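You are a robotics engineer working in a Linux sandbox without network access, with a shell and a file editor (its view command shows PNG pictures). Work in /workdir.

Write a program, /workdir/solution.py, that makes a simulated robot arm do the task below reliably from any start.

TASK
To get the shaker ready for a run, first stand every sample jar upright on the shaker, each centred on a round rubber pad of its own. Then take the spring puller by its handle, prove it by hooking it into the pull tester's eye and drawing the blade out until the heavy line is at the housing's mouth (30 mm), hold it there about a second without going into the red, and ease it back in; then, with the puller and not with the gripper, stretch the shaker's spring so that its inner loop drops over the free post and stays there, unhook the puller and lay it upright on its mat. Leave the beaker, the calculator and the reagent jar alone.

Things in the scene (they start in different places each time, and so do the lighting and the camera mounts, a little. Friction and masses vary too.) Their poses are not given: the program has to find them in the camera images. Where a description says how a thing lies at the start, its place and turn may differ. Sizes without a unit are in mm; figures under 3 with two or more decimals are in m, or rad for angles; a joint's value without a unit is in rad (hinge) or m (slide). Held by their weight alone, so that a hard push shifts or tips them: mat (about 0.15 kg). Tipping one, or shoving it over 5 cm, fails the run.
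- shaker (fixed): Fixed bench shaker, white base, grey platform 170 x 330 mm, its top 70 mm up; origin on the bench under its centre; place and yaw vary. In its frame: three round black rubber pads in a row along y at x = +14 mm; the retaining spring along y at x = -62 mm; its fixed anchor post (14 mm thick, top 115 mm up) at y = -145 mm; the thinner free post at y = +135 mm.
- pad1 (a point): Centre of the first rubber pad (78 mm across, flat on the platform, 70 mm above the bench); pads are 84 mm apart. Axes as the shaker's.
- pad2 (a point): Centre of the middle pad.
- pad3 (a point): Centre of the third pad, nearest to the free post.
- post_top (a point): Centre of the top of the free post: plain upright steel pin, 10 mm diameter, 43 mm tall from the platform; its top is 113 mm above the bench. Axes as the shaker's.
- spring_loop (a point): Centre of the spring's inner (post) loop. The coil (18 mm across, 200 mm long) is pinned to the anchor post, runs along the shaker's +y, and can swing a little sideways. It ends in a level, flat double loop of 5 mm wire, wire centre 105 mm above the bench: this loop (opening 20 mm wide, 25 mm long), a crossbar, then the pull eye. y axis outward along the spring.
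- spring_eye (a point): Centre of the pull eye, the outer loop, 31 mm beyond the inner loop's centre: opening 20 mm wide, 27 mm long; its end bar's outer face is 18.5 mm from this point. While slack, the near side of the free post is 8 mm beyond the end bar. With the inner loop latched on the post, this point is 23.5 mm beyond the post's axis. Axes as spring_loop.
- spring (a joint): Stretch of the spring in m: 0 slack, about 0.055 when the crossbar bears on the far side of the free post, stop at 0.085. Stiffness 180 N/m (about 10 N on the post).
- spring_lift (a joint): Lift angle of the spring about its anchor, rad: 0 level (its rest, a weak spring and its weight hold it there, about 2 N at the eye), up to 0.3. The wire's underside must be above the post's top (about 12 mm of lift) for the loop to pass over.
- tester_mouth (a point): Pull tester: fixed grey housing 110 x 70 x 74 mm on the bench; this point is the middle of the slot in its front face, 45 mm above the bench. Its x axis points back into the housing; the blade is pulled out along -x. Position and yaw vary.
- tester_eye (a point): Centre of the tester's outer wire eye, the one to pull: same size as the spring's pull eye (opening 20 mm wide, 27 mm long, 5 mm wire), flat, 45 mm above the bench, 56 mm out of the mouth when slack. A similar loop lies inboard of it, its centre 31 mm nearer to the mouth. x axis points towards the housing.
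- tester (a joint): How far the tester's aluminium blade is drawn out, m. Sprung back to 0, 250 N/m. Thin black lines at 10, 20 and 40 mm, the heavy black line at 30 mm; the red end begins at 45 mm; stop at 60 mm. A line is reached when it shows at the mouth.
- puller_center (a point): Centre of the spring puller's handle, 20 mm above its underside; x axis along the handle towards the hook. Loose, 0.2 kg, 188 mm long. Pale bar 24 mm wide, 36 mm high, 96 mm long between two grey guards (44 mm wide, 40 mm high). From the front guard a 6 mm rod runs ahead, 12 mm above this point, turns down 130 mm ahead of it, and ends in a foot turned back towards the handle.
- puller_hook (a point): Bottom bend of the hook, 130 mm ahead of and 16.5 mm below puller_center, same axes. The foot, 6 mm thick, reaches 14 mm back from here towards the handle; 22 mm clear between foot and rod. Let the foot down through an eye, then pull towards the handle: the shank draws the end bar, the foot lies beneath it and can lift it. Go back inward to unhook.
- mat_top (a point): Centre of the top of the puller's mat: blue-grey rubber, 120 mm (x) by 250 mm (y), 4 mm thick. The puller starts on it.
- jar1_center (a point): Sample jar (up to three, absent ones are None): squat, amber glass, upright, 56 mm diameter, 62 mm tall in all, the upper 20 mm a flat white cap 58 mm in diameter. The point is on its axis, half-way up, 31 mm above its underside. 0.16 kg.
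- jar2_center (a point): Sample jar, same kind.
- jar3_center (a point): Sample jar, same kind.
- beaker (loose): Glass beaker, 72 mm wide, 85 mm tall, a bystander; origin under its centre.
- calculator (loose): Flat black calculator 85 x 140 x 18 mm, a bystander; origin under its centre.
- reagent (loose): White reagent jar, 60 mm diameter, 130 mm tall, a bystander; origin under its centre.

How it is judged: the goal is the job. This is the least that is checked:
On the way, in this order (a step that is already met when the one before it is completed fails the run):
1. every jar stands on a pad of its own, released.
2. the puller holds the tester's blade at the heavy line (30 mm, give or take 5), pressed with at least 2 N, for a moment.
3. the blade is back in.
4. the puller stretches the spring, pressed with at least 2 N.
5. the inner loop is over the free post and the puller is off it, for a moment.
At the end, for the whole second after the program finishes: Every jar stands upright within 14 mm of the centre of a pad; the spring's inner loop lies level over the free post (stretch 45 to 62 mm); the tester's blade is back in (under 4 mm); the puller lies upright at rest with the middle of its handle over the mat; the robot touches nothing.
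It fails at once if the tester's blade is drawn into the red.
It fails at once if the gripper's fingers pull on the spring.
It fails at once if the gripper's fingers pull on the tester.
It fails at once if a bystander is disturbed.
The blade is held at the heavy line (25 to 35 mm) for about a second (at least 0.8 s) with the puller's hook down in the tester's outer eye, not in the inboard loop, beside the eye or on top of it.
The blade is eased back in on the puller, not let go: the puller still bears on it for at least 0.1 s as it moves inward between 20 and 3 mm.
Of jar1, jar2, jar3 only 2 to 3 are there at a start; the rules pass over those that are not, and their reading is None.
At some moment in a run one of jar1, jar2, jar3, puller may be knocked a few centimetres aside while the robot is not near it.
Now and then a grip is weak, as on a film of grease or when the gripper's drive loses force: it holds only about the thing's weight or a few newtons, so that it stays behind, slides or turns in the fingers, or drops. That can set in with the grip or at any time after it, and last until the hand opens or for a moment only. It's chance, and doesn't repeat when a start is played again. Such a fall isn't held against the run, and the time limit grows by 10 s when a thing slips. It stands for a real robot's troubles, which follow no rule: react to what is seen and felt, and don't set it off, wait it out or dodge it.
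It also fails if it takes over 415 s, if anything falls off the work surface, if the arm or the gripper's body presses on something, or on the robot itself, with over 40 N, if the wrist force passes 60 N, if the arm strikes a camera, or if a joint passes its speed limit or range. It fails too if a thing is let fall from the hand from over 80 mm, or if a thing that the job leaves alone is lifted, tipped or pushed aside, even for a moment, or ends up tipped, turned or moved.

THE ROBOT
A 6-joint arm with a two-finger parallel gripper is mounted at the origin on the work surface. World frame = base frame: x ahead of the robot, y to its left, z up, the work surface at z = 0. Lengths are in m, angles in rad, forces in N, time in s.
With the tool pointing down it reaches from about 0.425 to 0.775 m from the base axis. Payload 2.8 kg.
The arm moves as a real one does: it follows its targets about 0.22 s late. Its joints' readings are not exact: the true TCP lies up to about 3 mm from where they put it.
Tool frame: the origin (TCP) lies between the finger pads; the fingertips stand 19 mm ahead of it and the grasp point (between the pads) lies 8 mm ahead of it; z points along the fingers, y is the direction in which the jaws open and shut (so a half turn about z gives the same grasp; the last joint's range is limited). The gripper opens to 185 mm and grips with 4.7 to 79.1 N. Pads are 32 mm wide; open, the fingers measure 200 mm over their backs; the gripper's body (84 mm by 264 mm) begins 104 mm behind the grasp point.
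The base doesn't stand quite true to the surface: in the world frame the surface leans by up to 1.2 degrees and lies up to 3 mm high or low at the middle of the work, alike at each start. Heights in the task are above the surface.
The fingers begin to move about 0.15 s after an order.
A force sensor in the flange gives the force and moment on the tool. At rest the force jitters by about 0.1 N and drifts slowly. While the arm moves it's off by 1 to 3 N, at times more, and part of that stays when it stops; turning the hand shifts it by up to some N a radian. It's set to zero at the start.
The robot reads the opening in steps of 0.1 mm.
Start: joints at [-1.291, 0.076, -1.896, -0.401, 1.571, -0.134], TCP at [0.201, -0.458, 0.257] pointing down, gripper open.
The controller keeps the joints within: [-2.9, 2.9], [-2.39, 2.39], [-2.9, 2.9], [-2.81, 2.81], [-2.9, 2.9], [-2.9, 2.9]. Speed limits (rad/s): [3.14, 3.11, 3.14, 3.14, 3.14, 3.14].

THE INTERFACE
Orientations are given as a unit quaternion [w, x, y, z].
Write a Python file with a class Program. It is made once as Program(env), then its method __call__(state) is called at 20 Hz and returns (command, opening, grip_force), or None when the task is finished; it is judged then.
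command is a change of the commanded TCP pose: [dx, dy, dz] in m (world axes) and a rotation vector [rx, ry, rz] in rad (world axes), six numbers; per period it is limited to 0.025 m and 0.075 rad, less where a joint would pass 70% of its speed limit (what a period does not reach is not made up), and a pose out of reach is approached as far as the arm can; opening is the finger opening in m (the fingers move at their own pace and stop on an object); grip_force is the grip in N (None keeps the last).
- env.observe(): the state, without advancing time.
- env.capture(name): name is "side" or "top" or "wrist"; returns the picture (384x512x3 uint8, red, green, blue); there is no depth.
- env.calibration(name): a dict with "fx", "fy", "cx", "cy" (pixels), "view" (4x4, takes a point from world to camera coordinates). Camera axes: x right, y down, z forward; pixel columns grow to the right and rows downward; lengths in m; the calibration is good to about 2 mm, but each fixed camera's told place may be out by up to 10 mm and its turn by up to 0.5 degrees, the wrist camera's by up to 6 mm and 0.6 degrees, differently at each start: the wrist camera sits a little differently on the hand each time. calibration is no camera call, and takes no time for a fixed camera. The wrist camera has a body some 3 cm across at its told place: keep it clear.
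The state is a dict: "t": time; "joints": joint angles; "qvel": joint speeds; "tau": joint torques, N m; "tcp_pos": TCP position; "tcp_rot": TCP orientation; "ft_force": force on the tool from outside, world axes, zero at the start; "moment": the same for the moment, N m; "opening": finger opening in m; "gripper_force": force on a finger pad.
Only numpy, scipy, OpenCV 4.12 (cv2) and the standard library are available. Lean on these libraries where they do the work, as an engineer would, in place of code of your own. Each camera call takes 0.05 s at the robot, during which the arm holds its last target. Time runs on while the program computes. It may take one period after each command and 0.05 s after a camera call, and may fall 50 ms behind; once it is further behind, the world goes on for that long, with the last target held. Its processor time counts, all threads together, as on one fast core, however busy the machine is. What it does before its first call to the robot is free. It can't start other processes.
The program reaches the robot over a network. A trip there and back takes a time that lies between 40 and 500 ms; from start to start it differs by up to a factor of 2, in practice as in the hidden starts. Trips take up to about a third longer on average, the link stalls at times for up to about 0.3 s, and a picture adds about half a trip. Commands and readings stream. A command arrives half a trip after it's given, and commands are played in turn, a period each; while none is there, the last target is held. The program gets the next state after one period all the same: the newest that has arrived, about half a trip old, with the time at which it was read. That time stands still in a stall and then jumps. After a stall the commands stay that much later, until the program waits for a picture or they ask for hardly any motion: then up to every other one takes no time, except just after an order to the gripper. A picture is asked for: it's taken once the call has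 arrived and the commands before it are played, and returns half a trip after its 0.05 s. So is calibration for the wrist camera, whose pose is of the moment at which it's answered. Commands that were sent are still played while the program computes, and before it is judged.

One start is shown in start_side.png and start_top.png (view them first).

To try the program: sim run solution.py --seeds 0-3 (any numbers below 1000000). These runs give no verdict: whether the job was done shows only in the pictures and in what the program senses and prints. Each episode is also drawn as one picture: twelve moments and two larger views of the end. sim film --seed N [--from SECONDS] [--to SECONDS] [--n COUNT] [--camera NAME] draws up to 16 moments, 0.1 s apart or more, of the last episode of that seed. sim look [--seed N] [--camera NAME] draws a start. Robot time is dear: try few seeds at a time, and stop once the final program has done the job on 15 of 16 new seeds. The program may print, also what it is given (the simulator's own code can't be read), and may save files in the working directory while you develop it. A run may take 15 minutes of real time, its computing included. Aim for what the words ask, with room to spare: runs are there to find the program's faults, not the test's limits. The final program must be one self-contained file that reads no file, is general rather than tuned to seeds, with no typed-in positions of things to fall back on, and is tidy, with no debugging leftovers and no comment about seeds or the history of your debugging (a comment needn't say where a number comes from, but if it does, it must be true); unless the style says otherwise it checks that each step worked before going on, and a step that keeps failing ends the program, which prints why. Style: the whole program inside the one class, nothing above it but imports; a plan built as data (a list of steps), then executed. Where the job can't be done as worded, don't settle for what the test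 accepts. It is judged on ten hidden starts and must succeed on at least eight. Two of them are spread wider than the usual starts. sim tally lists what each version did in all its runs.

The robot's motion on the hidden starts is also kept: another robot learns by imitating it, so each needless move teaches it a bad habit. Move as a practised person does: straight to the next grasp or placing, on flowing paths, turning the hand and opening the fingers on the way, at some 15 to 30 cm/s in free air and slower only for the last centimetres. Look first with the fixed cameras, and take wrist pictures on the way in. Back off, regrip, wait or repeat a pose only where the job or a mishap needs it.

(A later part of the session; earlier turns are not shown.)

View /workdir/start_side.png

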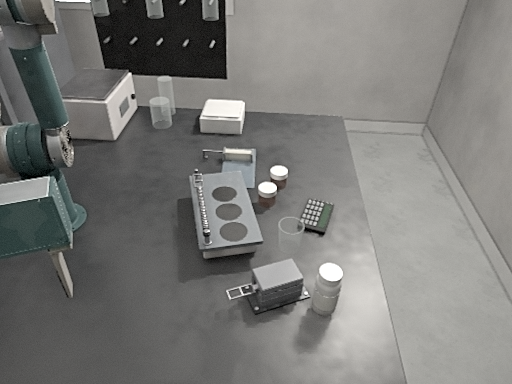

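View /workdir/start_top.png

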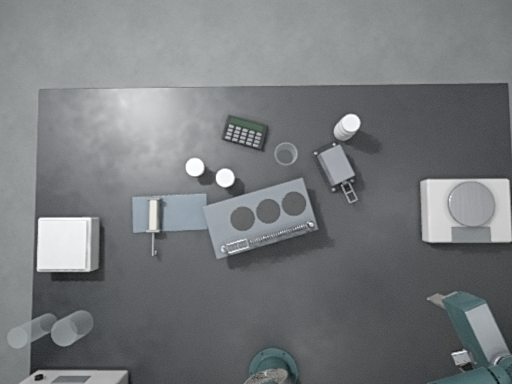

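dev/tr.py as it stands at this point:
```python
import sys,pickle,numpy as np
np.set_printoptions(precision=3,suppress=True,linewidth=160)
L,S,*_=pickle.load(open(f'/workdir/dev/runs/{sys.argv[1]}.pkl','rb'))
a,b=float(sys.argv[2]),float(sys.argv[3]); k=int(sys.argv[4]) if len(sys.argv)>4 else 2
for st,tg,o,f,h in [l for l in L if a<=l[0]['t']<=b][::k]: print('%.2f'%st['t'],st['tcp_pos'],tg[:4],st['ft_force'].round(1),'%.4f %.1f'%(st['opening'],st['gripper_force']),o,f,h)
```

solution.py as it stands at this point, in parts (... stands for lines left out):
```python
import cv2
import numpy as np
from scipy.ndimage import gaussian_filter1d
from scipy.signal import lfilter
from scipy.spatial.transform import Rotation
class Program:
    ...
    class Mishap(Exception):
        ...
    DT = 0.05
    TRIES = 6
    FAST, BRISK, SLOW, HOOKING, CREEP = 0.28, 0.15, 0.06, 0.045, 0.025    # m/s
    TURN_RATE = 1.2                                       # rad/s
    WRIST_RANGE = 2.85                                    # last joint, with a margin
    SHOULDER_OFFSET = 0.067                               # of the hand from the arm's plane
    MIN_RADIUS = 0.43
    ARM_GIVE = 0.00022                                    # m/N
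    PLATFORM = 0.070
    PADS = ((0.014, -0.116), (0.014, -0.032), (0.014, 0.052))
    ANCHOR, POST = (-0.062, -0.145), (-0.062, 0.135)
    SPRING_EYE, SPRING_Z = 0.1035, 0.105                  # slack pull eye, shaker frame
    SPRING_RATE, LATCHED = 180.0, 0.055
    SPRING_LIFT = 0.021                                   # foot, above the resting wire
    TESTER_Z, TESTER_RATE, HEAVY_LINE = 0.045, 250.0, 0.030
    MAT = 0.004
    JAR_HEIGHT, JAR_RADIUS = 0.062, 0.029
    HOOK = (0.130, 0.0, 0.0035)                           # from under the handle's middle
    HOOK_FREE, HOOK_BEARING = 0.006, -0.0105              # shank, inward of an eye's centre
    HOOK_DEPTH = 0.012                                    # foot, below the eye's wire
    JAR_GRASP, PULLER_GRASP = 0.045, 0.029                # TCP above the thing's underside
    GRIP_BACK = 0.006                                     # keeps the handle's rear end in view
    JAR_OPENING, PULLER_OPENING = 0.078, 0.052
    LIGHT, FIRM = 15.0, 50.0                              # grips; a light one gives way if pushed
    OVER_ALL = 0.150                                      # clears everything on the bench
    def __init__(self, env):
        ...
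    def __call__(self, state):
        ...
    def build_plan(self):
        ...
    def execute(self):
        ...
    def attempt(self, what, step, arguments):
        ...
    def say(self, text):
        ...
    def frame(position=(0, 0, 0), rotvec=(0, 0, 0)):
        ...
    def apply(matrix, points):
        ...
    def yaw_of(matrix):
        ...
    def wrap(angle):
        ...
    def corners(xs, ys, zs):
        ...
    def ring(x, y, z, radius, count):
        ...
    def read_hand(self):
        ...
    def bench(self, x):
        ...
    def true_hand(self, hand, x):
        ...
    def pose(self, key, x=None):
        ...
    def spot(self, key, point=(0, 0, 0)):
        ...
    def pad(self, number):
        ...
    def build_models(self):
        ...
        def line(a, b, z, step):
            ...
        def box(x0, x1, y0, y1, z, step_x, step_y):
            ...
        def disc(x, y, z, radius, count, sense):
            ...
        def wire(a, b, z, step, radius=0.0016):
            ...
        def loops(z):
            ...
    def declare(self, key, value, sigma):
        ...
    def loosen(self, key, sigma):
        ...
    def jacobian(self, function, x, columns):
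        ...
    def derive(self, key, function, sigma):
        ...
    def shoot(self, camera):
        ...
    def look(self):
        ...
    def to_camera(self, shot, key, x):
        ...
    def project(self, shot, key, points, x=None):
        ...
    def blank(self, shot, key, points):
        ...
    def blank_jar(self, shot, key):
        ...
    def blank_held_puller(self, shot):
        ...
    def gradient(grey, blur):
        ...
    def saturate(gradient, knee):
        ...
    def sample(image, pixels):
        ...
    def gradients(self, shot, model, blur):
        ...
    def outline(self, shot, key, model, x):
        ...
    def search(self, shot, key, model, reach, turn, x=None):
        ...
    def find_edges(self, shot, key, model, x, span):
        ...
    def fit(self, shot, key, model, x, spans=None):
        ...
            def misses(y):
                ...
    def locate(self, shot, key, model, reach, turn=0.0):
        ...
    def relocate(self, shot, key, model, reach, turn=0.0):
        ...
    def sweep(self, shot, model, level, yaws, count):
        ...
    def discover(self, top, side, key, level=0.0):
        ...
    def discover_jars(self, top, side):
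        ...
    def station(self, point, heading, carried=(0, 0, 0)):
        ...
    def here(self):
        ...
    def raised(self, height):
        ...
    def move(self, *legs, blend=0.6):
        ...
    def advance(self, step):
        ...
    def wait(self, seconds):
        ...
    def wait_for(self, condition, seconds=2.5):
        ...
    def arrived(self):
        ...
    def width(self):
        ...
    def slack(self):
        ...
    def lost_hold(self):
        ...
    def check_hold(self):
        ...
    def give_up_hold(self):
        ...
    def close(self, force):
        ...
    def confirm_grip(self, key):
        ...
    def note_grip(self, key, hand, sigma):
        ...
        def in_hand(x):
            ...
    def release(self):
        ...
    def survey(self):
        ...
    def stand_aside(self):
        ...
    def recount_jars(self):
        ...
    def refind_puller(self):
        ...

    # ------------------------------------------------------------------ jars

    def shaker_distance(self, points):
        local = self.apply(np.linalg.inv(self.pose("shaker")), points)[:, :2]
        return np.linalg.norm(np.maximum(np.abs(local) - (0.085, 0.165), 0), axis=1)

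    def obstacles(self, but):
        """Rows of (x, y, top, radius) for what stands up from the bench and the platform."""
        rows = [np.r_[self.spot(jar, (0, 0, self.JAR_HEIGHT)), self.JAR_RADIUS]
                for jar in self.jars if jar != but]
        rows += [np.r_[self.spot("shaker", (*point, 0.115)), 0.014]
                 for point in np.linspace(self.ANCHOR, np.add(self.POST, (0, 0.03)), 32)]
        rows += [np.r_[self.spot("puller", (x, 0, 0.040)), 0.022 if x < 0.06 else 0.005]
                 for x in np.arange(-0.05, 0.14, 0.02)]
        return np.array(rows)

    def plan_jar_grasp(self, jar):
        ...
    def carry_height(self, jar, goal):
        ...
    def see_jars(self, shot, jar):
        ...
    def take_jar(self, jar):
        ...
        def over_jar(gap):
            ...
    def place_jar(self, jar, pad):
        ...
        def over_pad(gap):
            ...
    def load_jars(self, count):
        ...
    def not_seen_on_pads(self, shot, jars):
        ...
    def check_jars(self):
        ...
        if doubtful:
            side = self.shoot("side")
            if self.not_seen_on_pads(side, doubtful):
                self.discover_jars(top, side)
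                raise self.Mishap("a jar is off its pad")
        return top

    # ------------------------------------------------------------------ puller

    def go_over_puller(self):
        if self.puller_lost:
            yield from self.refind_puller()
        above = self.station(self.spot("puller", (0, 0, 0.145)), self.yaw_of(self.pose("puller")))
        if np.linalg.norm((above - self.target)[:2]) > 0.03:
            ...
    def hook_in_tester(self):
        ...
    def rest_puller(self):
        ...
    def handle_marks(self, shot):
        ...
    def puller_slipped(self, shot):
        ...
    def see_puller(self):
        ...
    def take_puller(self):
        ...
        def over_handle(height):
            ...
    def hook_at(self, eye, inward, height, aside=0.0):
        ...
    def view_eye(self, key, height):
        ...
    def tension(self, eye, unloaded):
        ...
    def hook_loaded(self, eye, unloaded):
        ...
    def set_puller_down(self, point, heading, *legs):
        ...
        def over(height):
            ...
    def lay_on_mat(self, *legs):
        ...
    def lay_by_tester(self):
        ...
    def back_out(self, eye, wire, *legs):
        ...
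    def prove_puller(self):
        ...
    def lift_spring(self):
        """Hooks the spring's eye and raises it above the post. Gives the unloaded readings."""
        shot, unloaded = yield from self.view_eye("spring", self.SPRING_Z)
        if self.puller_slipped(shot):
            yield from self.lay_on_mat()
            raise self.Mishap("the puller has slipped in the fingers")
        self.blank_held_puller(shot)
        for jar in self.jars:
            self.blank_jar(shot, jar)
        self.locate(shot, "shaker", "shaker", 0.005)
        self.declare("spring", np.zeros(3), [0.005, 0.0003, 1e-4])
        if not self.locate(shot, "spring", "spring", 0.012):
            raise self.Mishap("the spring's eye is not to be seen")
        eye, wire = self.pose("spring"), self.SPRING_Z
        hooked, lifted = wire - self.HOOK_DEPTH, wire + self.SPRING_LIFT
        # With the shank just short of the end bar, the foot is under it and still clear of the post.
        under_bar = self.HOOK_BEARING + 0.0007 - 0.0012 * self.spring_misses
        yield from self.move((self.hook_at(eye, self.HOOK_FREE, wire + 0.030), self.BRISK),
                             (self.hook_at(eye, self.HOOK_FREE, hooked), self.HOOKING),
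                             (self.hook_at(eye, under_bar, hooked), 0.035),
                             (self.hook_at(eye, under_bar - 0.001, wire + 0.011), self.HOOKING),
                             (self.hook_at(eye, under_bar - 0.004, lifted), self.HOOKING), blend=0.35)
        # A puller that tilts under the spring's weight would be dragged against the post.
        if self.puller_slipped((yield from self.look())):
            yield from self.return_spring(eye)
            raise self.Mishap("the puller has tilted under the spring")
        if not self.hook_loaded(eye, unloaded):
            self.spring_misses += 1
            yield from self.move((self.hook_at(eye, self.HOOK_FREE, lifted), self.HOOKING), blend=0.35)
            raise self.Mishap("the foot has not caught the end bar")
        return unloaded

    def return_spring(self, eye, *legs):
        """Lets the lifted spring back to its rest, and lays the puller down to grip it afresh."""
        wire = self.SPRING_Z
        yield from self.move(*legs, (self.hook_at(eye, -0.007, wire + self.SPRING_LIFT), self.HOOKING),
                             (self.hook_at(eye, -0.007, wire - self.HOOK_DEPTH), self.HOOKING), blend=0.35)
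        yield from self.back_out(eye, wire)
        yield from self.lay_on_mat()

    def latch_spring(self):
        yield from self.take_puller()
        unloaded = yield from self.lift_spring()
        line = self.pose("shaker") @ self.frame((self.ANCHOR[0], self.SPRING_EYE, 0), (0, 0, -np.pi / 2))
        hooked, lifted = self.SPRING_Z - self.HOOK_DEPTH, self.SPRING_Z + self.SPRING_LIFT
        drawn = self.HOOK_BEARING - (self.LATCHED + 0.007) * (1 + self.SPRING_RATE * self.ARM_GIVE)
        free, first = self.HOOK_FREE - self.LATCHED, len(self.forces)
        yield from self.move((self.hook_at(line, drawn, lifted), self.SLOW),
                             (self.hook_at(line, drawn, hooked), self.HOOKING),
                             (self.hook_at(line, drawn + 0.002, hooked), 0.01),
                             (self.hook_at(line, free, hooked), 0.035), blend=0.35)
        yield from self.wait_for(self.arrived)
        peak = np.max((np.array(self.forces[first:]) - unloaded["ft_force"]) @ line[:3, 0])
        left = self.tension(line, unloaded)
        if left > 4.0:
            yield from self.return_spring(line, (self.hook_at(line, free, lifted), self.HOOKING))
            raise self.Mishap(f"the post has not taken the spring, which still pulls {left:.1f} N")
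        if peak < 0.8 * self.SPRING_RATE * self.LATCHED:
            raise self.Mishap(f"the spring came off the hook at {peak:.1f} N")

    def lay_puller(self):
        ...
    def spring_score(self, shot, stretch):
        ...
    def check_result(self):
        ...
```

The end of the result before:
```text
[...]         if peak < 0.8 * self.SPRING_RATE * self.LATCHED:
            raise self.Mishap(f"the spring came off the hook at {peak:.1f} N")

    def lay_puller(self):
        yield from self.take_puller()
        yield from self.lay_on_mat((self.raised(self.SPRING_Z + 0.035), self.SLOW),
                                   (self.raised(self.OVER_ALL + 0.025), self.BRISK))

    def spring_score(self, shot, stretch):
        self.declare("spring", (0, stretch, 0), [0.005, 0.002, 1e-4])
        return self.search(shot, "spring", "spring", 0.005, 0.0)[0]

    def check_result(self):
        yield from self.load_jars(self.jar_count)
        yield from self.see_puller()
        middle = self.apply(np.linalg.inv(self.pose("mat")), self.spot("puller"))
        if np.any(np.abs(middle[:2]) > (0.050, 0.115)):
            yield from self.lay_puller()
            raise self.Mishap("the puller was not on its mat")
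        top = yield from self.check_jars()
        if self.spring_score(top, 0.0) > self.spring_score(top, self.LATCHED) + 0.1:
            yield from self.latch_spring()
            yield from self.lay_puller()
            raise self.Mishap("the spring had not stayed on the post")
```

```bash
cd /workdir && sed -n 714,838p solution.py
```

```bash
cd /workdir && time sim run solution.py --seeds 204-206
```

```text
            for turn in np.radians(np.arange(-90, 90, 5)):
                points = self.apply(self.frame(centre, (0, 0, usual + turn)), fingers)
                gaps = np.linalg.norm(points[:, None, :2] - near[:, :2], axis=2) - near[:, 3]
                room = gaps.min(initial=0.012)
                if tips < self.PLATFORM + 0.003:
                    room = min(room, self.shaker_distance(points).min())
                heading = self.station(centre, usual + turn)[3]
                merit = room - cost - 0.002 * abs(turn) - (room < 0.003)
                if abs(self.wrap(heading - usual - turn)) < 0.01 and merit > best[0]:
                    best = (merit, (room, heading, height, opening, shift))
        return best[1]

    def carry_height(self, jar, goal):
        """Height of a jar's underside that clears what lies on its way."""
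        way, others = np.linspace(self.spot(jar), goal, 30), self.obstacles(jar)
        gap = np.linalg.norm(way[:, None, :2] - others[:, :2], axis=2).min(axis=0) - others[:, 3]
        beyond = np.linalg.norm(others[:, :2] - goal[:2], axis=1) - others[:, 3] < gap + 0.003
        tops = others[(gap < self.JAR_RADIUS + 0.025) & ~beyond, 2]
        return max(self.PLATFORM + 0.030, tops.max(initial=0) + 0.022)

    def see_jars(self, shot, jar):
        """Updates a jar and its neighbours from a wrist picture, looking wider for any that has moved.

        Gives whether that jar was found.
        """
        distance = {key: np.linalg.norm(self.spot(key) - self.spot(jar)) for key in self.jars}
        missing = [key for key in sorted(distance, key=distance.get) if distance[key] < 0.17]
        for reach in (0.014, 0.09):
            for key in list(missing):
                if self.relocate(shot, key, "jar", reach):
                    self.blank(shot, key, self.ring(0, 0, self.JAR_HEIGHT, self.JAR_RADIUS + 0.002, 16))
                    missing.remove(key)
        return jar not in missing

    def take_jar(self, jar):
        if self.here()[2] > 0.15:
            self.opening = self.JAR_OPENING
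        legs = [(self.raised(0.175), self.BRISK)]
        for _ in range(2):      # a jar that has been knocked gets a second look from above
            expected = self.spot(jar)
            above = expected + (0, 0, max(0.160 - self.level[jar], 0.120))
            yield from self.move(*legs, (self.station(above, self.plan_jar_grasp(jar)[1]), self.FAST))
            if not self.see_jars((yield from self.look()), jar):
                yield from self.recount_jars()
                raise self.Mishap(f"{jar} was not where it had been")
            if np.linalg.norm(self.spot(jar) - expected) < 0.03:
                break
            legs = []
        room, heading, height, self.opening, shift = self.plan_jar_grasp(jar)
        if room < 0.002:
            raise self.Mishap(f"there is no room for the fingers round {jar}")
        carried = np.array([-shift, 0, -height])

        def over_jar(gap):
            return self.station(self.spot(jar, (0, 0, gap)), heading, carried)

        yield from self.move((over_jar(0.105 - height), self.BRISK),
                             (over_jar(0.015), self.BRISK if room > 0.008 else self.SLOW),
                             (over_jar(0.0), self.SLOW), blend=0.45)
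        self.close(self.LIGHT)
        check_pads, self.just_counted = self.on_pad and not self.just_counted, False
        if check_pads and self.level[jar] == 0:    # while the jaws shut, see that none has moved
            yield from self.wait(0.15)
            if self.not_seen_on_pads(self.shoot("side"), self.on_pad):
                yield from self.release()
                yield from self.recount_jars()
                raise self.Mishap("a jar has been knocked off its pad")
        yield from self.confirm_grip(jar)
        self.note_grip(jar, self.read_hand(), [0.0007, 0.0003, 0.001, 0.0005, 0.002])

    def place_jar(self, jar, pad):
        depth = self.spot("held")[2]

        def over_pad(gap):
            return self.station(self.pad(pad) + (0, 0, gap),
                                self.yaw_of(self.pose("shaker")) + np.pi / 2,
                                (*self.spot("held")[:2], depth))

        height = self.carry_height(jar, self.pad(pad))
        legs = [(self.raised(height - depth), self.BRISK),
                (over_pad(height - self.PLATFORM), self.FAST)]
        if not self.shaker_seen_closely:
            yield from self.move(*legs, (over_pad(0.028), self.BRISK))
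            shot, legs = (yield from self.look()), []
            # The jaws centre the jar, so its cap shows how far aside the camera sits on the hand.
            self.loosen("held", [0.002, 0, 0, 0.004, 0])
            self.fit(shot, "held", "cap", self.search(shot, "held", "cap", 0.010, 0.0)[1], (6, 5, 4))
            self.blank_jar(shot, "held")
            self.shaker_seen_closely = self.locate(shot, "shaker", "shaker", 0.012, 0.02)
        yield from self.move(*legs, (over_pad(0.020), self.BRISK), (over_pad(0.0015), self.SLOW),
                             blend=0.5)
        self.check_hold()
        yield from self.release()
        self.level[jar], self.on_pad[jar] = self.PLATFORM, pad
        self.declare(jar, (*self.pad(pad)[:2], 0), [0.003, 0.003, 0.001])

    def load_jars(self, count):
        """Moves jars until count of them stand on pads, filling the farthest pad first."""
        if len(self.jars) < self.jar_count:
            yield from self.recount_jars()
        while len(self.on_pad) < count:
            loose = [jar for jar in self.jars if jar not in self.on_pad]
            if not loose:
                raise self.Mishap("no upright jar is left")
            pad = min(set(range(len(self.PADS))[-self.jar_count:]) - set(self.on_pad.values()))
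            jar = min(loose, key=lambda key: np.linalg.norm(self.spot(key) - self.pad(pad)))
            yield from self.take_jar(jar)
            yield from self.place_jar(jar, pad)

    def not_seen_on_pads(self, shot, jars):
        return [jar for jar in jars
                if not self.relocate(shot, jar, "jar", 0.012)
                or np.linalg.norm(self.spot(jar) - self.pad(self.on_pad[jar])) > 0.010]

    def check_jars(self):
        """Checks the pads from above the puller, where the arm does not hide them."""
        yield from self.load_jars(self.jar_count)
        yield from self.go_over_puller()
        top = self.shoot("top")
        doubtful = self.not_seen_on_pads(top, self.on_pad)
        if doubtful:
            side = self.shoot("side")
            if self.not_seen_on_pads(side, doubtful):
                self.discover_jars(top, side)
                raise self.Mishap("a jar is off its pad")
```

```text
seed 204: ran (87.46 s, 2.23 s of it while the program computed)
  peaks (forces smoothed over 0.04 s; joint_speed as a share of its limit): {'wrist_N': 11.88, 'joint_speed': 0.45}
  printed:
      33.0 s  load jar 3: a jar has been knocked off its pad
      86.0 s  done
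seed 205: ran (81.98 s, 2.09 s of it while the program computed)
  peaks (forces smoothed over 0.04 s; joint_speed as a share of its limit): {'wrist_N': 11.96, 'joint_speed': 0.47}
  printed:
      25.6 s  load jar 2: a jar has been knocked off its pad
      80.5 s  done
seed 206: ran (67.99 s, 1.81 s of it while the program computed)
  peaks (forces smoothed over 0.04 s; joint_speed as a share of its limit): {'wrist_N': 8.35, 'joint_speed': 0.47}
  printed:
      58.1 s  latch the spring: the spring's eye is not to be seen
      59.8 s  latch the spring: the spring's eye is not to be seen
      61.5 s  latch the spring: the spring's eye is not to be seen
      63.2 s  latch the spring: the spring's eye is not to be seen
      64.8 s  latch the spring: the spring's eye is not to be seen
      66.5 s  latch the spring: the spring's eye is not to be seen
      66.5 s  stopped: could not latch the spring
seed 204 drawn, picture: /workdir/pics/film_63_204.png
seed 205 drawn, picture: /workdir/pics/film_63_205.png
seed 206 drawn, picture: /workdir/pics/film_63_206.png
3 run

real	0m54.483s
user	0m0.019s
sys	0m0.015s
```

```bash
cd /workdir && cat dev/mk.py dev/show.py && (cd dev && python mk.py) && sim run dev/rec.py --seeds 206
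```

View /workdir/pics/film_63_206.png

```text
# builds a recording version of the solution
s=open('/workdir/solution.py').read()
s+='''
import pickle,os,time
_P=Program
class Program(_P):
    def __init__(s,env):
        s.L=[];s.S=[];s.n=len([f for f in os.listdir('/workdir/dev/runs') if f.endswith('.id')])
        s.tag=os.urandom(3).hex()
        print('tag',s.tag); super().__init__(env)
    def __call__(s,st):
        try: r=super().__call__(st)
        except Exception:
            s.dump(); raise
        s.L.append((st,s.target.copy(),s.opening,s.grip_force,s.holding))
        if r is None or len(s.L)%400==0: s.dump()
        if r is None: print('   wrist',s.mean[s.index['wrist']].round(4),'bench',s.mean[s.index['bench']].round(4),'jars',[(1000*(s.spot(j)-s.pad(p)))[:2].round(1).tolist() for j,p in s.on_pad.items()])
        return r
    def dump(s): pickle.dump((s.L,s.S,s.calibration,s.mount),open(f'/workdir/dev/runs/{s.tag}.pkl','wb'))
    def shoot(s,c):
        r=super().shoot(c); s.S.append(dict(camera=c,image=r['image'].astype('u1'),hand=r['hand'],st=s.state,target=s.target.copy(),mean=s.mean.copy(),index=dict(s.index),level=dict(s.level),fits=[])); return r
    def fit(s,shot,key,model,x,spans=None):
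        ok=super().fit(shot,key,model,x,spans)
        rec=[q for q in s.S if q['camera']==shot['camera']][-1]
        rec['after']=s.mean.copy(); rec['fits'].append((key,ok,s.project(shot,key,s.models[model][0],s.mean if ok else x)))
        if not ok: print(f'   {s.state["t"]:.1f} nofit',shot['camera'],key,model)
        return ok
    def handle_marks(s,shot):
        r=super().handle_marks(shot); print(f'   {s.state["t"]:.1f} marks',r.round(2),s.mean[s.index['held']].round(4)); return r
    def spring_score(s,*a):
        r=super().spring_score(*a); print('   spring score',a[1],round(float(r),2)); return r
    def hook_loaded(s,e,u):
        print('   lift',((s.state['ft_force']-u['ft_force'])@e[:3,:3]).round(1),((s.state['moment']-u['moment'])@e[:3,:3]).round(2)); return super().hook_loaded(e,u)
    def tension(s,e,u):
        r=super().tension(e,u); print(f'   {s.state["t"]:.1f} tension',((s.state['ft_force']-u['ft_force'])@e[:3,:3]).round(1)); return r
'''
open('/workdir/dev/rec.py','w').write(s)
import sys,pickle,cv2,numpy as np
L,S,*_=pickle.load(open(f'/workdir/dev/runs/{sys.argv[1]}.pkl','rb'))
a,b=(float(sys.argv[2]),float(sys.argv[3])) if len(sys.argv)>2 else (2,1e9)
ims=[]
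for s in S:
    if not a<=s['st']['t']<=b: continue
    im=s['image'].copy()
    for k,ok,P in s['fits']:
        for u in P: 
            u=u.round().astype(int)
            if 0<=u[0]<511 and 0<=u[1]<383: im[u[1]:u[1]+1,u[0]:u[0]+2]=(0,255,0) if ok else (255,0,0)
    cv2.putText(im,'%.1f'%s['st']['t'],(5,20),0,.7,(255,255,0),2); ims.append(im)
ims+=[ims[0]*0]*(-len(ims)%4)
cv2.imwrite('/workdir/dev/a.png',np.vstack([np.hstack(ims[i:i+4]) for i in range(0,len(ims),4)])[:,:,::-1])
seed 206: ran (72.42 s, 1.67 s of it while the program computed)
  peaks (forces smoothed over 0.04 s; joint_speed as a share of its limit): {'wrist_N': 8.34, 'joint_speed': 0.48}
  printed:
    tag ab8403
      30.3 s  load jar 3: the grip on jar 3 has failed
       46.4 marks [ 0.01 -1.5    nan] [ 0.0062  0.      0.0002 -0.0293 -0.0193]
       52.0 marks [ 0.44 -1.5    nan] [ 0.0062  0.      0.0002 -0.0293 -0.0193]
       56.0 tension [ 8.2 -0.2 -1.4]
       56.0 marks [ 0.27 -1.5    nan] [ 0.0061  0.      0.0002 -0.0294 -0.0194]
       62.6 marks [ 0.37 -1.25   nan] [ 0.0061  0.      0.0002 -0.0294 -0.0194]
       62.6 nofit wrist spring spring
      62.6 s  latch the spring: the spring's eye is not to be seen
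       64.3 marks [ 0.24 -1.25   nan] [ 0.006   0.      0.0001 -0.0294 -0.0192]
       64.3 nofit wrist spring spring
      64.3 s  latch the spring: the spring's eye is not to be seen
       65.9 marks [ 0.18 -1.25   nan] [ 0.0059 -0.      0.0001 -0.0294 -0.0189]
       65.9 nofit wrist spring spring
      65.9 s  latch the spring: the spring's eye is not to be seen
       67.5 marks [ 0.17 -1.25   nan] [ 0.0059 -0.      0.     -0.0294 -0.0188]
       67.5 nofit wrist spring spring
      67.5 s  latch the spring: the spring's eye is not to be seen
       69.2 marks [ 0.13 -1.25   nan] [ 0.0059 -0.      0.     -0.0294 -0.0184]
       69.2 nofit wrist spring spring
      69.2 s  latch the spring: the spring's eye is not to be seen
       70.8 marks [ 0.24 -1.25   nan] [ 0.0059 -0.      0.     -0.0294 -0.0183]
       70.8 nofit wrist spring spring
      70.8 s  latch the spring: the spring's eye is not to be seen
      70.8 s  stopped: could not latch the spring
       wrist [ 0.0003 -0.0021  0.0038  0.0027  0.0013 -0.0047 -0.0004 -0.0045] bench [-0.0022  0.0101  0.0005] jars [[-0.5, 0.3], [-1.1, 0.0], [-1.4, 0.8]]
seed 206 drawn, picture: /workdir/pics/film_64_206.png
1 run
```

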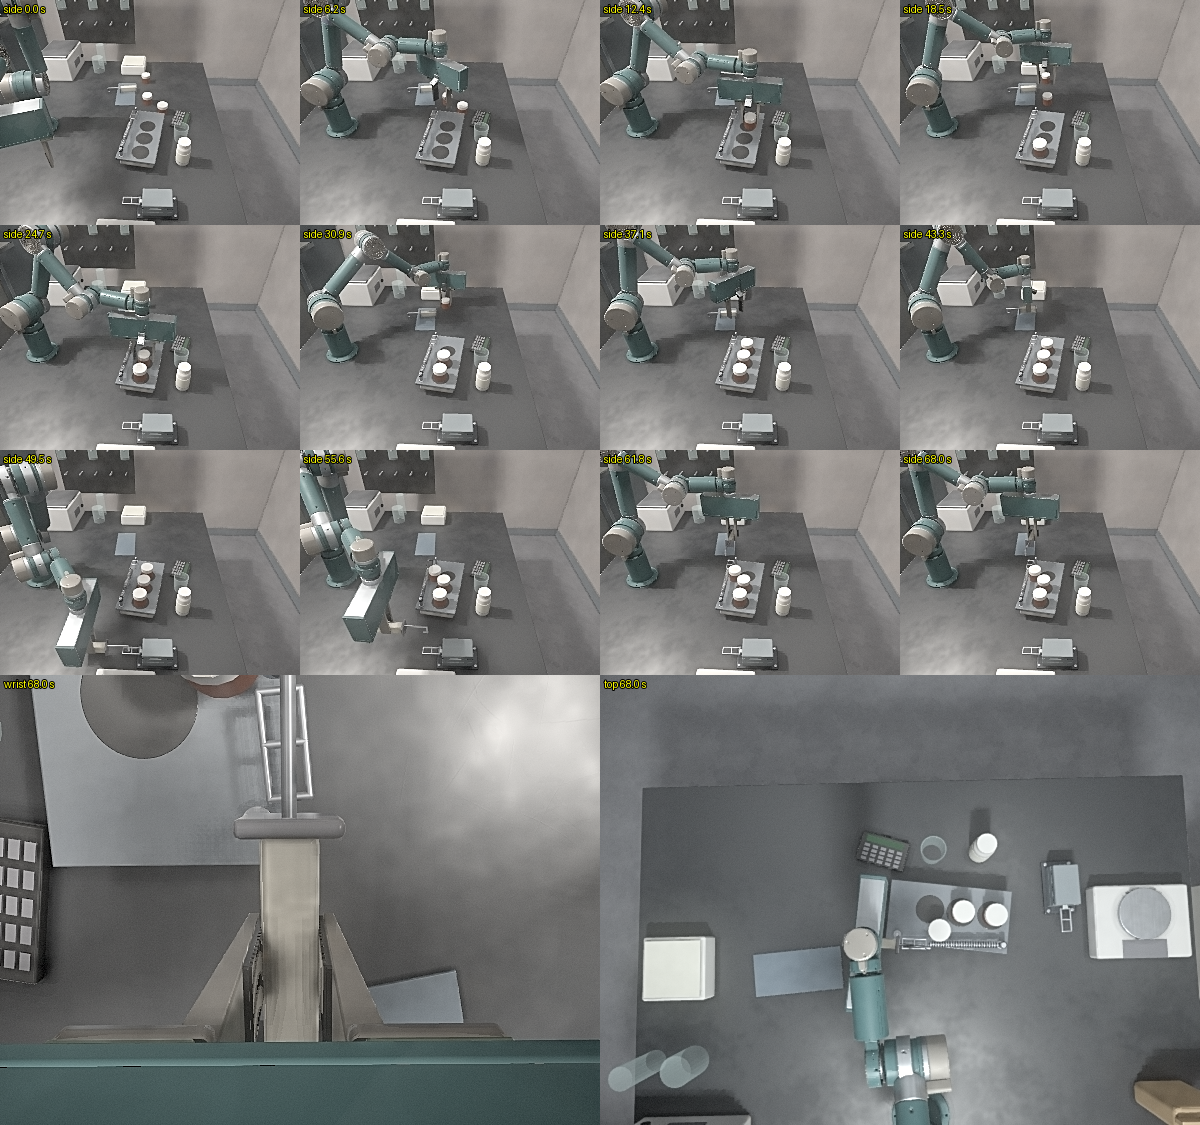

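```bash
cd /workdir && python - <<'E'
import pickle,glob,numpy as np
out=[]
for f in glob.glob('dev/runs/*.pkl'):
    try: L,S,*_=pickle.load(open(f,'rb'))
    except Exception: continue
    for s in S:
        for k,ok,P in s['fits']:
            if k=='spring' and s['camera']=='wrist' and ok and 'spring' in s['index']: out.append(s['after'][s['index']['spring']][0]*1000)
print(np.sort(out).round(1))
E
python dev/show.py ab8403 62 66; cat dev/ed.py
```

View /workdir/dev/a.png

```text
class Ed:
    def __enter__(s): s.s=open('/workdir/solution.py').read(); return s
    def __exit__(s,t,*a):
        if t is None: open('/workdir/solution.py','w').write(s.s)
    def rep(s,a,b):
        assert s.s.count(a)==1,(a,s.s.count(a)); s.s=s.s.replace(a,b)
    def between(s,a,b,new):
        assert s.s.count(a)==1,a
        i=s.s.index(a); j=s.s.index(b,i) if b else len(s.s); s.s=s.s[:i]+new+s.s[j:]
Traceback (most recent call last):
  File "<stdin>", line 8, in <module>
KeyError: 'after'
```

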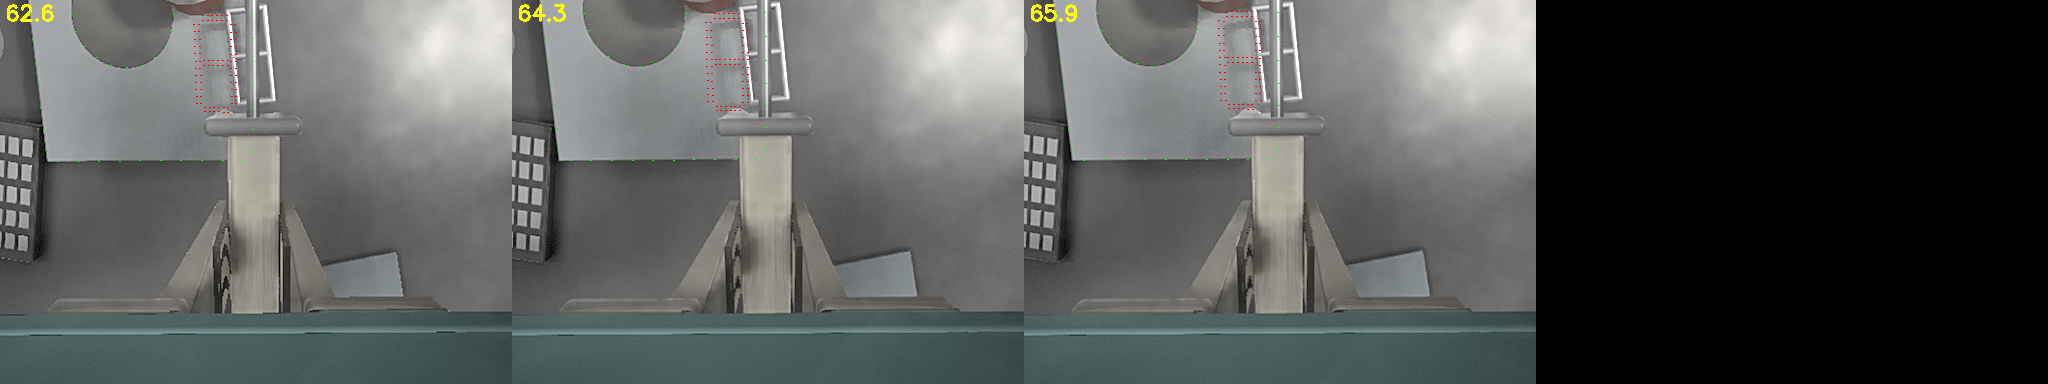

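```bash
cd /workdir && python - <<'E'
import pickle,glob,numpy as np
out=[]
for f in glob.glob('dev/runs/*.pkl'):
    try: L,S,*_=pickle.load(open(f,'rb'))
    except Exception: continue
    for s in S:
        for k,ok,P in s['fits']:
            if k=='spring' and s['camera']=='wrist' and ok and 'spring' in s['index'] and 'after' in s: out.append(s['after'][s['index']['spring']][0]*1000)
print(np.sort(out).round(1))
E
cd dev && python - <<'E'
from ed import Ed
with Ed() as e:
    e.between('    def check_jars(self):','    # ------------------------------------------------------------------ puller','''    def jar_astray(self, top):
        """Whether neither fixed camera sees some jar on its pad."""
        doubtful = self.not_seen_on_pads(top, self.on_pad)
        return bool(doubtful and self.not_seen_on_pads(self.shoot("side"), doubtful))

    def check_jars(self):
        """Checks the pads from above the puller, where the arm does not hide them."""
        yield from self.load_jars(self.jar_count)
        yield from self.go_over_puller()
        top = self.shoot("top")
        if self.jar_astray(top):
            self.discover_jars(top, self.shoot("side"))
            raise self.Mishap("a jar is off its pad")
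        return top

''')
    e.rep('''        if not self.locate(shot, "spring", "spring", 0.012):
            raise self.Mishap("the spring's eye is not to be seen")
''','''        seen = any(self.locate(shot, "spring", "spring", reach) for reach in (0.012, 0.028))
        in_line = seen and abs(self.mean[self.index["spring"]][0]) < 0.004
        if not in_line and self.jar_astray(self.shoot("top")):
            yield from self.lay_on_mat()
            yield from self.check_jars()
            raise self.Mishap("the spring seemed to be held aside by a jar")
        if not seen:
            raise self.Mishap("the spring's eye is not to be seen")
''')
    e.rep('''    def latch_spring(self):
        yield from self.take_puller()
''','''    def latch_spring(self):
        yield from self.load_jars(self.jar_count)
        yield from self.take_puller()
''')
E
python mk.py; cd ..; sim run dev/rec.py --seeds 206
```

```text
[-1.1 -0.7 -0.4 -0.2 -0.1 -0.1  0.   0.   0.1  0.2  0.2  0.3  0.3  0.4
  0.5  0.5  0.5  0.5  0.6  0.6  0.7  0.7  0.7  1.1  1.2  1.3]
seed 206: ran (110.44 s, 2.49 s of it while the program computed)
  peaks (forces smoothed over 0.04 s; joint_speed as a share of its limit): {'wrist_N': 21.0, 'joint_speed': 0.49}
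  printed:
    tag 39eb18
      41.8 s  the grip on puller is slack or askew
       43.5 marks [ 0.08 -1.5    nan] [ 0.0062  0.      0.0002 -0.0292 -0.0186]
       49.1 marks [ 1.47 -0.25   nan] [ 0.0062  0.      0.0002 -0.0292 -0.0186]
       53.1 tension [ 8.2  0.1 -0.8]
       53.1 marks [ 1.31 -0.5    nan] [ 0.0061  0.      0.0002 -0.0291 -0.0187]
       59.7 marks [ 0.72 -0.5    nan] [ 0.0061  0.      0.0002 -0.0291 -0.0187]
       59.7 nofit wrist spring spring
       60.5 nofit top jar 3 jar
       61.0 nofit side jar 3 jar
       66.4 nofit top jar 3 jar
       67.1 nofit side jar 3 jar
      67.8 s  latch the spring: a jar is off its pad
       72.3 nofit wrist jar 2 jar
       72.3 nofit wrist jar 3 jar
       72.3 nofit wrist jar 2 jar
       72.3 nofit wrist jar 3 jar
      74.7 s  the grip on jar 1 is slack or askew
      76.0 s  the grip on jar 1 is slack or askew
      77.1 s  latch the spring: the fingers have not closed on jar 1 properly
       79.2 nofit wrist jar 3 jar
       79.2 nofit wrist jar 3 jar
       90.6 marks [ 0.01 -1.5    nan] [ 0.0067  0.      0.0002 -0.0291  0.0015]
       94.4 marks [ 0.07 -1.25   nan] [ 0.0067  0.      0.0002 -0.0291  0.0015]
       98.8 marks [ 0.01 -1.25   nan] [ 0.0064  0.      0.0002 -0.0291  0.0017]
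       lift [ 1.  -0.1 -2.6] [-0.02  0.12 -0.02]
       102.4 tension [-0.2  0.2 -0.4]
       spring score 0.0 0.06
       spring score 0.055 0.31
     108.8 s  done
       wrist [ 0.0005 -0.0032  0.0038  0.0012  0.0007 -0.0057 -0.0005 -0.0012] bench [-0.002   0.0123 -0.0012] jars [[-1.0, 0.4], [-0.7, 0.6], [-0.4, 0.0]]
seed 206 drawn, picture: /workdir/pics/film_65_206.png
1 run
```

```bash
cd /workdir && python dev/show.py 39eb18 59 96; python dev/tr.py 39eb18 72 83 4
```

View /workdir/dev/a.png

```text
72.45 [ 0.503 -0.06   0.188] [ 0.503 -0.06   0.186  1.452] [ 1.8 -0.9  0.3] 0.0519 0.0 0.078 15.0 None
72.59 [ 0.503 -0.061  0.188] [ 0.503 -0.059  0.174  1.452] [ 1.9 -0.7  0.5] 0.0519 0.0 0.078 15.0 None
72.84 [ 0.503 -0.061  0.188] [ 0.503 -0.059  0.16   1.452] [ 2.1 -0.8  0.4] 0.0519 0.0 0.078 15.0 None
73.06 [ 0.503 -0.06   0.187] [ 0.503 -0.058  0.148  1.452] [ 1.4 -0.4 -0.4] 0.0636 0.0 0.078 15.0 None
73.26 [ 0.505 -0.061  0.18 ] [ 0.503 -0.058  0.136  1.452] [ 2.2 -0.6  1.2] 0.0778 0.0 0.078 15.0 None
73.40 [ 0.503 -0.06   0.168] [ 0.503 -0.058  0.124  1.452] [ 1.8 -1.1  1. ] 0.0780 0.0 0.078 15.0 None
73.60 [ 0.503 -0.06   0.155] [ 0.503 -0.058  0.114  1.452] [ 2.1 -1.   1.4] 0.0780 0.0 0.078 15.0 None
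73.85 [ 0.503 -0.06   0.142] [ 0.503 -0.058  0.11   1.452] [ 1.2 -0.5  0.3] 0.0780 0.0 0.078 15.0 None
74.05 [ 0.503 -0.059  0.13 ] [ 0.503 -0.058  0.11   1.452] [ 2.2 -0.8  1.1] 0.0780 0.0 0.0 15.0 jar 1
74.22 [ 0.503 -0.059  0.121] [ 0.503 -0.058  0.11   1.452] [ 1.1 -0.2  4.9] 0.0780 2.3 0.0 15.0 jar 1
74.46 [ 0.504 -0.059  0.115] [ 0.503 -0.058  0.11   1.452] [ 0.7  0.2 14.9] 0.0780 6.0 0.0 15.0 jar 1
74.67 [ 0.505 -0.059  0.114] [ 0.503 -0.058  0.11   1.452] [ 0.4  0.1 18.4] 0.0677 16.5 0.078 15.0 jar 1
74.86 [ 0.505 -0.059  0.114] [ 0.503 -0.058  0.11   1.452] [-2.   0.7 19.4] 0.0675 17.9 0.078 15.0 jar 1
75.05 [ 0.505 -0.059  0.114] [ 0.503 -0.058  0.11   1.452] [-1.3  1.3 18.8] 0.0675 17.7 0.078 15.0 jar 1
75.26 [ 0.506 -0.059  0.114] [ 0.503 -0.058  0.11   1.452] [ 1.5  0.6 16.3] 0.0705 6.1 0.078 15.0 jar 1
75.43 [ 0.506 -0.059  0.114] [ 0.503 -0.058  0.11   1.452] [ 1.9 -0.2 15.6] 0.0778 5.7 0.0 15.0 jar 1
75.62 [ 0.506 -0.059  0.114] [ 0.503 -0.058  0.11   1.452] [ 2.  -0.1 15.7] 0.0780 5.7 0.0 15.0 jar 1
75.86 [ 0.506 -0.059  0.114] [ 0.503 -0.058  0.11   1.452] [ 2.  -0.1 15.8] 0.0780 5.7 0.0 15.0 jar 1
76.05 [ 0.506 -0.059  0.114] [ 0.503 -0.058  0.11   1.452] [ 0.6  2.2 20. ] 0.0678 17.8 0.078 15.0 jar 1
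76.26 [ 0.506 -0.059  0.114] [ 0.503 -0.058  0.11   1.452] [ 0.1  1.6 19.4] 0.0678 17.5 0.078 15.0 jar 1
76.40 [ 0.506 -0.059  0.114] [ 0.503 -0.058  0.11   1.452] [ 0.1  1.6 19.7] 0.0678 17.5 0.078 15.0 jar 1
76.66 [ 0.506 -0.059  0.114] [ 0.503 -0.058  0.11   1.452] [ 0.1  1.7 19.5] 0.0678 17.5 0.078 15.0 jar 1
76.81 [ 0.506 -0.059  0.114] [ 0.503 -0.058  0.11   1.452] [ 1.9 -0.2 16. ] 0.0765 5.5 0.078 15.0 None
76.99 [ 0.506 -0.059  0.114] [ 0.503 -0.058  0.11   1.452] [ 2.1 -0.2 15.5] 0.0780 5.6 0.078 15.0 None
77.26 [ 0.506 -0.059  0.114] [ 0.503 -0.058  0.113  1.452] [ 2.1 -0.2 15.4] 0.0780 5.6 0.078 15.0 None
77.38 [ 0.506 -0.059  0.114] [ 0.503 -0.058  0.13   1.452] [ 2.1 -0.1 15.6] 0.0780 5.6 0.078 15.0 None
77.58 [ 0.506 -0.059  0.114] [ 0.503 -0.059  0.157  1.452] [ 2.2 -0.1 15.6] 0.0780 5.6 0.078 15.0 None
77.86 [ 0.505 -0.059  0.114] [ 0.502 -0.059  0.179  1.452] [ 2.6 -0.4 15.7] 0.0780 5.6 0.078 15.0 None
78.04 [ 0.501 -0.058  0.117] [ 0.502 -0.059  0.185  1.452] [ 2.3 -0.5  8.1] 0.0780 3.6 0.078 15.0 None
78.26 [ 0.5   -0.057  0.136] [ 0.502 -0.059  0.185  1.452] [ 2.8 -0.4 -1.2] 0.0780 0.4 0.078 15.0 None
78.42 [ 0.501 -0.057  0.156] [ 0.502 -0.059  0.185  1.452] [ 1.5 -0.4  0.4] 0.0780 0.0 0.078 15.0 None
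79.47 [ 0.503 -0.059  0.186] [ 0.505 -0.06   0.181  1.505] [ 1.6 -0.9  0. ] 0.0780 0.0 0.069 15.0 None
79.67 [ 0.503 -0.059  0.186] [ 0.511 -0.062  0.16   1.618] [ 1.5 -0.9  0. ] 0.0780 0.0 0.069 15.0 None
79.87 [ 0.503 -0.059  0.186] [ 0.512 -0.062  0.142  1.627] [ 1.4 -0.6  0.1] 0.0778 0.0 0.069 15.0 None
79.97 [ 0.503 -0.059  0.186] [ 0.512 -0.062  0.134  1.627] [ 1.4 -0.1  0.4] 0.0704 0.0 0.069 15.0 None
80.22 [ 0.512 -0.062  0.175] [ 0.512 -0.062  0.134  1.627] [ 2.7 -1.   1. ] 0.0690 0.0 0.0 15.0 jar 1
80.47 [ 0.514 -0.063  0.153] [ 0.512 -0.062  0.134  1.627] [ 1.8 -1.9  1.4] 0.0690 0.0 0.0 15.0 jar 1
80.59 [ 0.513 -0.063  0.144] [ 0.512 -0.062  0.134  1.627] [ 2.3 -0.8 -0.2] 0.0690 0.0 0.0 15.0 jar 1
80.78 [ 0.512 -0.062  0.137] [ 0.512 -0.062  0.134  1.627] [ 1.4 -0.6  0.4] 0.0690 0.0 0.0 15.0 jar 1
81.03 [ 0.512 -0.062  0.136] [ 0.512 -0.062  0.135  1.627] [-3.7  0.9  7.8] 0.0576 15.0 0.0 15.0 jar 1
81.22 [ 0.512 -0.062  0.136] [ 0.512 -0.062  0.149  1.627] [-4.5  0.8  8.6] 0.0576 15.0 0.0 15.0 jar 1
81.46 [ 0.512 -0.062  0.136] [ 0.512 -0.062  0.177  1.627] [-4.6  0.8  8.9] 0.0576 15.0 0.0 15.0 jar 1
81.67 [ 0.512 -0.062  0.136] [ 0.513 -0.062  0.205  1.622] [-4.7  0.8  9.1] 0.0576 15.0 0.0 15.0 jar 1
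81.85 [ 0.509 -0.061  0.137] [ 0.537 -0.053  0.218  1.539] [ 1.6  0.1 -3.6] 0.0576 15.0 0.0 15.0 jar 1
82.07 [ 0.51  -0.062  0.161] [ 0.561 -0.044  0.205  1.457] [ 2.2 -0.7 -2.1] 0.0576 15.0 0.0 15.0 jar 1
82.22 [ 0.51  -0.062  0.182] [ 0.563 -0.043  0.177  1.452] [ 2.1  0.4 -1.6] 0.0576 15.0 0.0 15.0 jar 1
82.42 [ 0.52  -0.061  0.208] [ 0.563 -0.043  0.155  1.452] [ 2.3 -0.2 -0.5] 0.0576 15.0 0.0 15.0 jar 1
82.65 [ 0.546 -0.053  0.215] [ 0.563 -0.043  0.143  1.452] [ 1.1 -1.5 -0.4] 0.0576 15.0 0.0 15.0 jar 1
82.77 [ 0.553 -0.049  0.21 ] [ 0.563 -0.043  0.138  1.452] [ 1.5 -0.8 -0.3] 0.0576 15.0 0.0 15.0 jar 1
```

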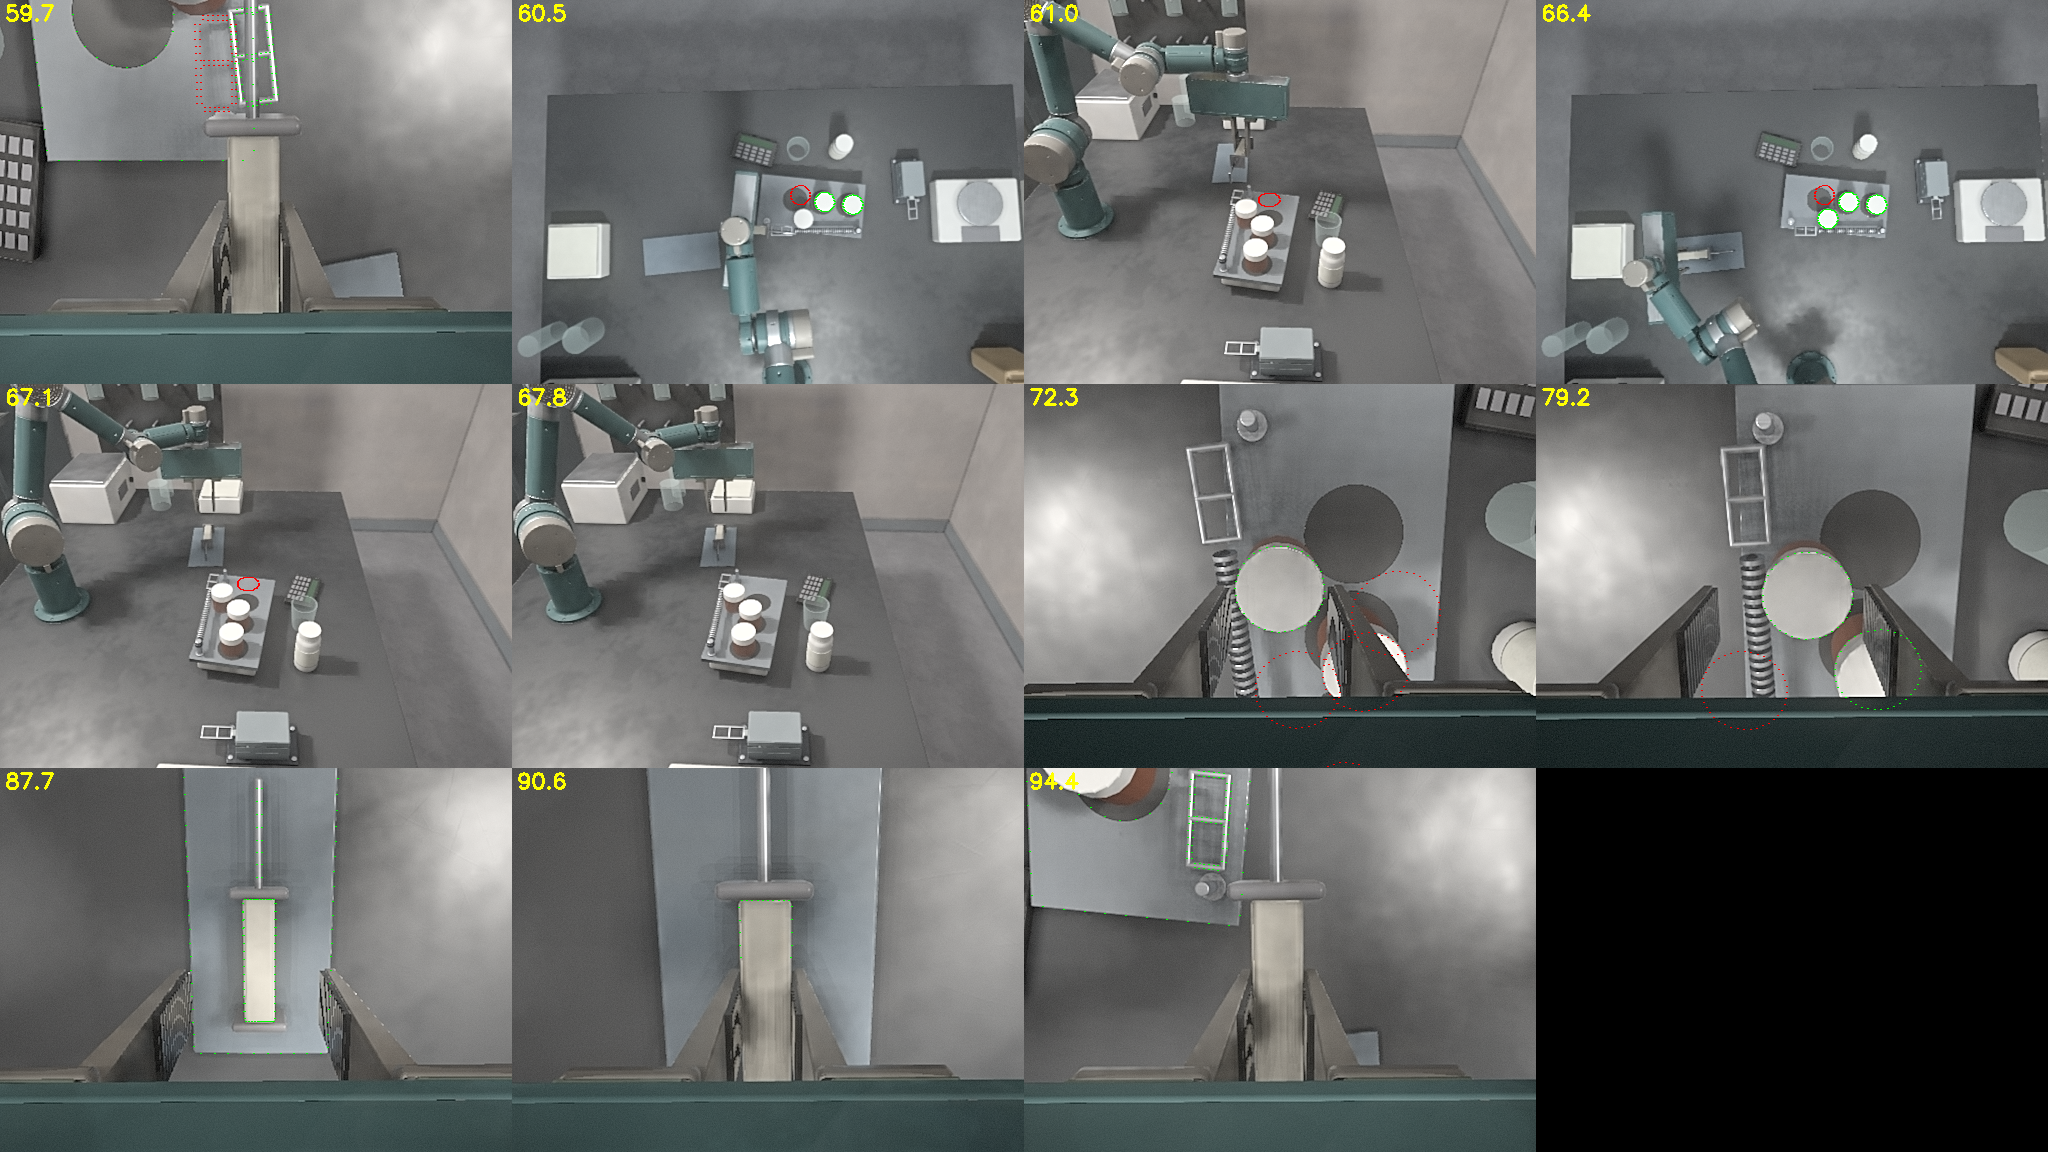

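```bash
cd /workdir/dev && python - <<'E'
from ed import Ed
with Ed() as e:
    e.rep('''        rows += [np.r_[self.spot("shaker", (*point, 0.115)), 0.014]
                 for point in np.linspace(self.ANCHOR, np.add(self.POST, (0, 0.03)), 32)]
''','''        rows += [np.r_[self.spot("shaker", (*point, 0.115)), 0.014] for swing in {0.0, self.spring_swing()}
                 for point in np.linspace(self.ANCHOR, np.add(self.POST, (-0.31 * swing, 0.03)), 32)]
''')
    e.rep('''    def obstacles(self, but):
''','''    def spring_swing(self):
        """Angle by which a jar that is off its pad holds the spring aside."""
        shaker, swing = np.linalg.inv(self.pose("shaker")), 0.0
        for jar in self.jars:
            if self.level[jar] == self.PLATFORM:
                across, along = self.apply(shaker, self.spot(jar))[:2] - self.ANCHOR
                swing = max(swing, (self.JAR_RADIUS + 0.009 - across) / max(along, 0.03))
        return swing

    def obstacles(self, but):
''')
E
python mk.py; cd ..; awk 'length>110' solution.py; sim run dev/rec.py --seeds 206
```

```text
seed 206: ran (105.37 s, 2.56 s of it while the program computed)
  peaks (forces smoothed over 0.04 s; joint_speed as a share of its limit): {'wrist_N': 11.72, 'joint_speed': 0.49}
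  printed:
    tag 9b88b6
       41.4 marks [ 0.06 -1.25   nan] [ 0.0062  0.      0.0001 -0.0295 -0.0193]
       46.9 marks [ 0.47 -1.5    nan] [ 0.0062  0.      0.0001 -0.0295 -0.0193]
       50.9 tension [ 7.8 -0.3 -0.8]
       50.9 marks [ 0.25 -1.5    nan] [ 0.0061  0.      0.0001 -0.0296 -0.0194]
       57.3 marks [ 0.38 -1.25   nan] [ 0.0061  0.      0.0001 -0.0296 -0.0194]
       57.3 nofit wrist spring spring
       58.1 nofit top jar 3 jar
       58.8 nofit side jar 3 jar
       64.3 nofit top jar 3 jar
       64.9 nofit side jar 3 jar
      65.6 s  latch the spring: a jar is off its pad
       70.1 nofit wrist jar 2 jar
       70.1 nofit wrist jar 3 jar
       70.1 nofit wrist jar 2 jar
       70.1 nofit wrist jar 3 jar
      72.4 s  latch the spring: the grip on jar 1 has failed
       74.2 nofit wrist jar 3 jar
       74.2 nofit wrist jar 3 jar
       85.7 marks [-0.04 -1.5    nan] [ 0.0066  0.      0.0002 -0.0292  0.0015]
       89.5 marks [-0.07 -1.25   nan] [ 0.0066  0.      0.0002 -0.0292  0.0015]
       93.6 marks [-0.06 -1.5    nan] [ 0.0063  0.      0.0001 -0.0292  0.0016]
       lift [ 0.9 -0.1 -2.3] [-0.01  0.12  0.01]
       97.3 tension [-0.1 -0.4 -0.4]
       spring score 0.0 0.06
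       spring score 0.055 0.32
     103.8 s  done
       wrist [ 0.0004 -0.0031  0.0036  0.0018  0.0009 -0.0054 -0.0004 -0.001 ] bench [-0.002   0.0116 -0.0008] jars [[-1.1, 0.6], [-0.8, 0.7], [-0.5, -0.1]]
seed 206 drawn, picture: /workdir/pics/film_66_206.png
1 run
```

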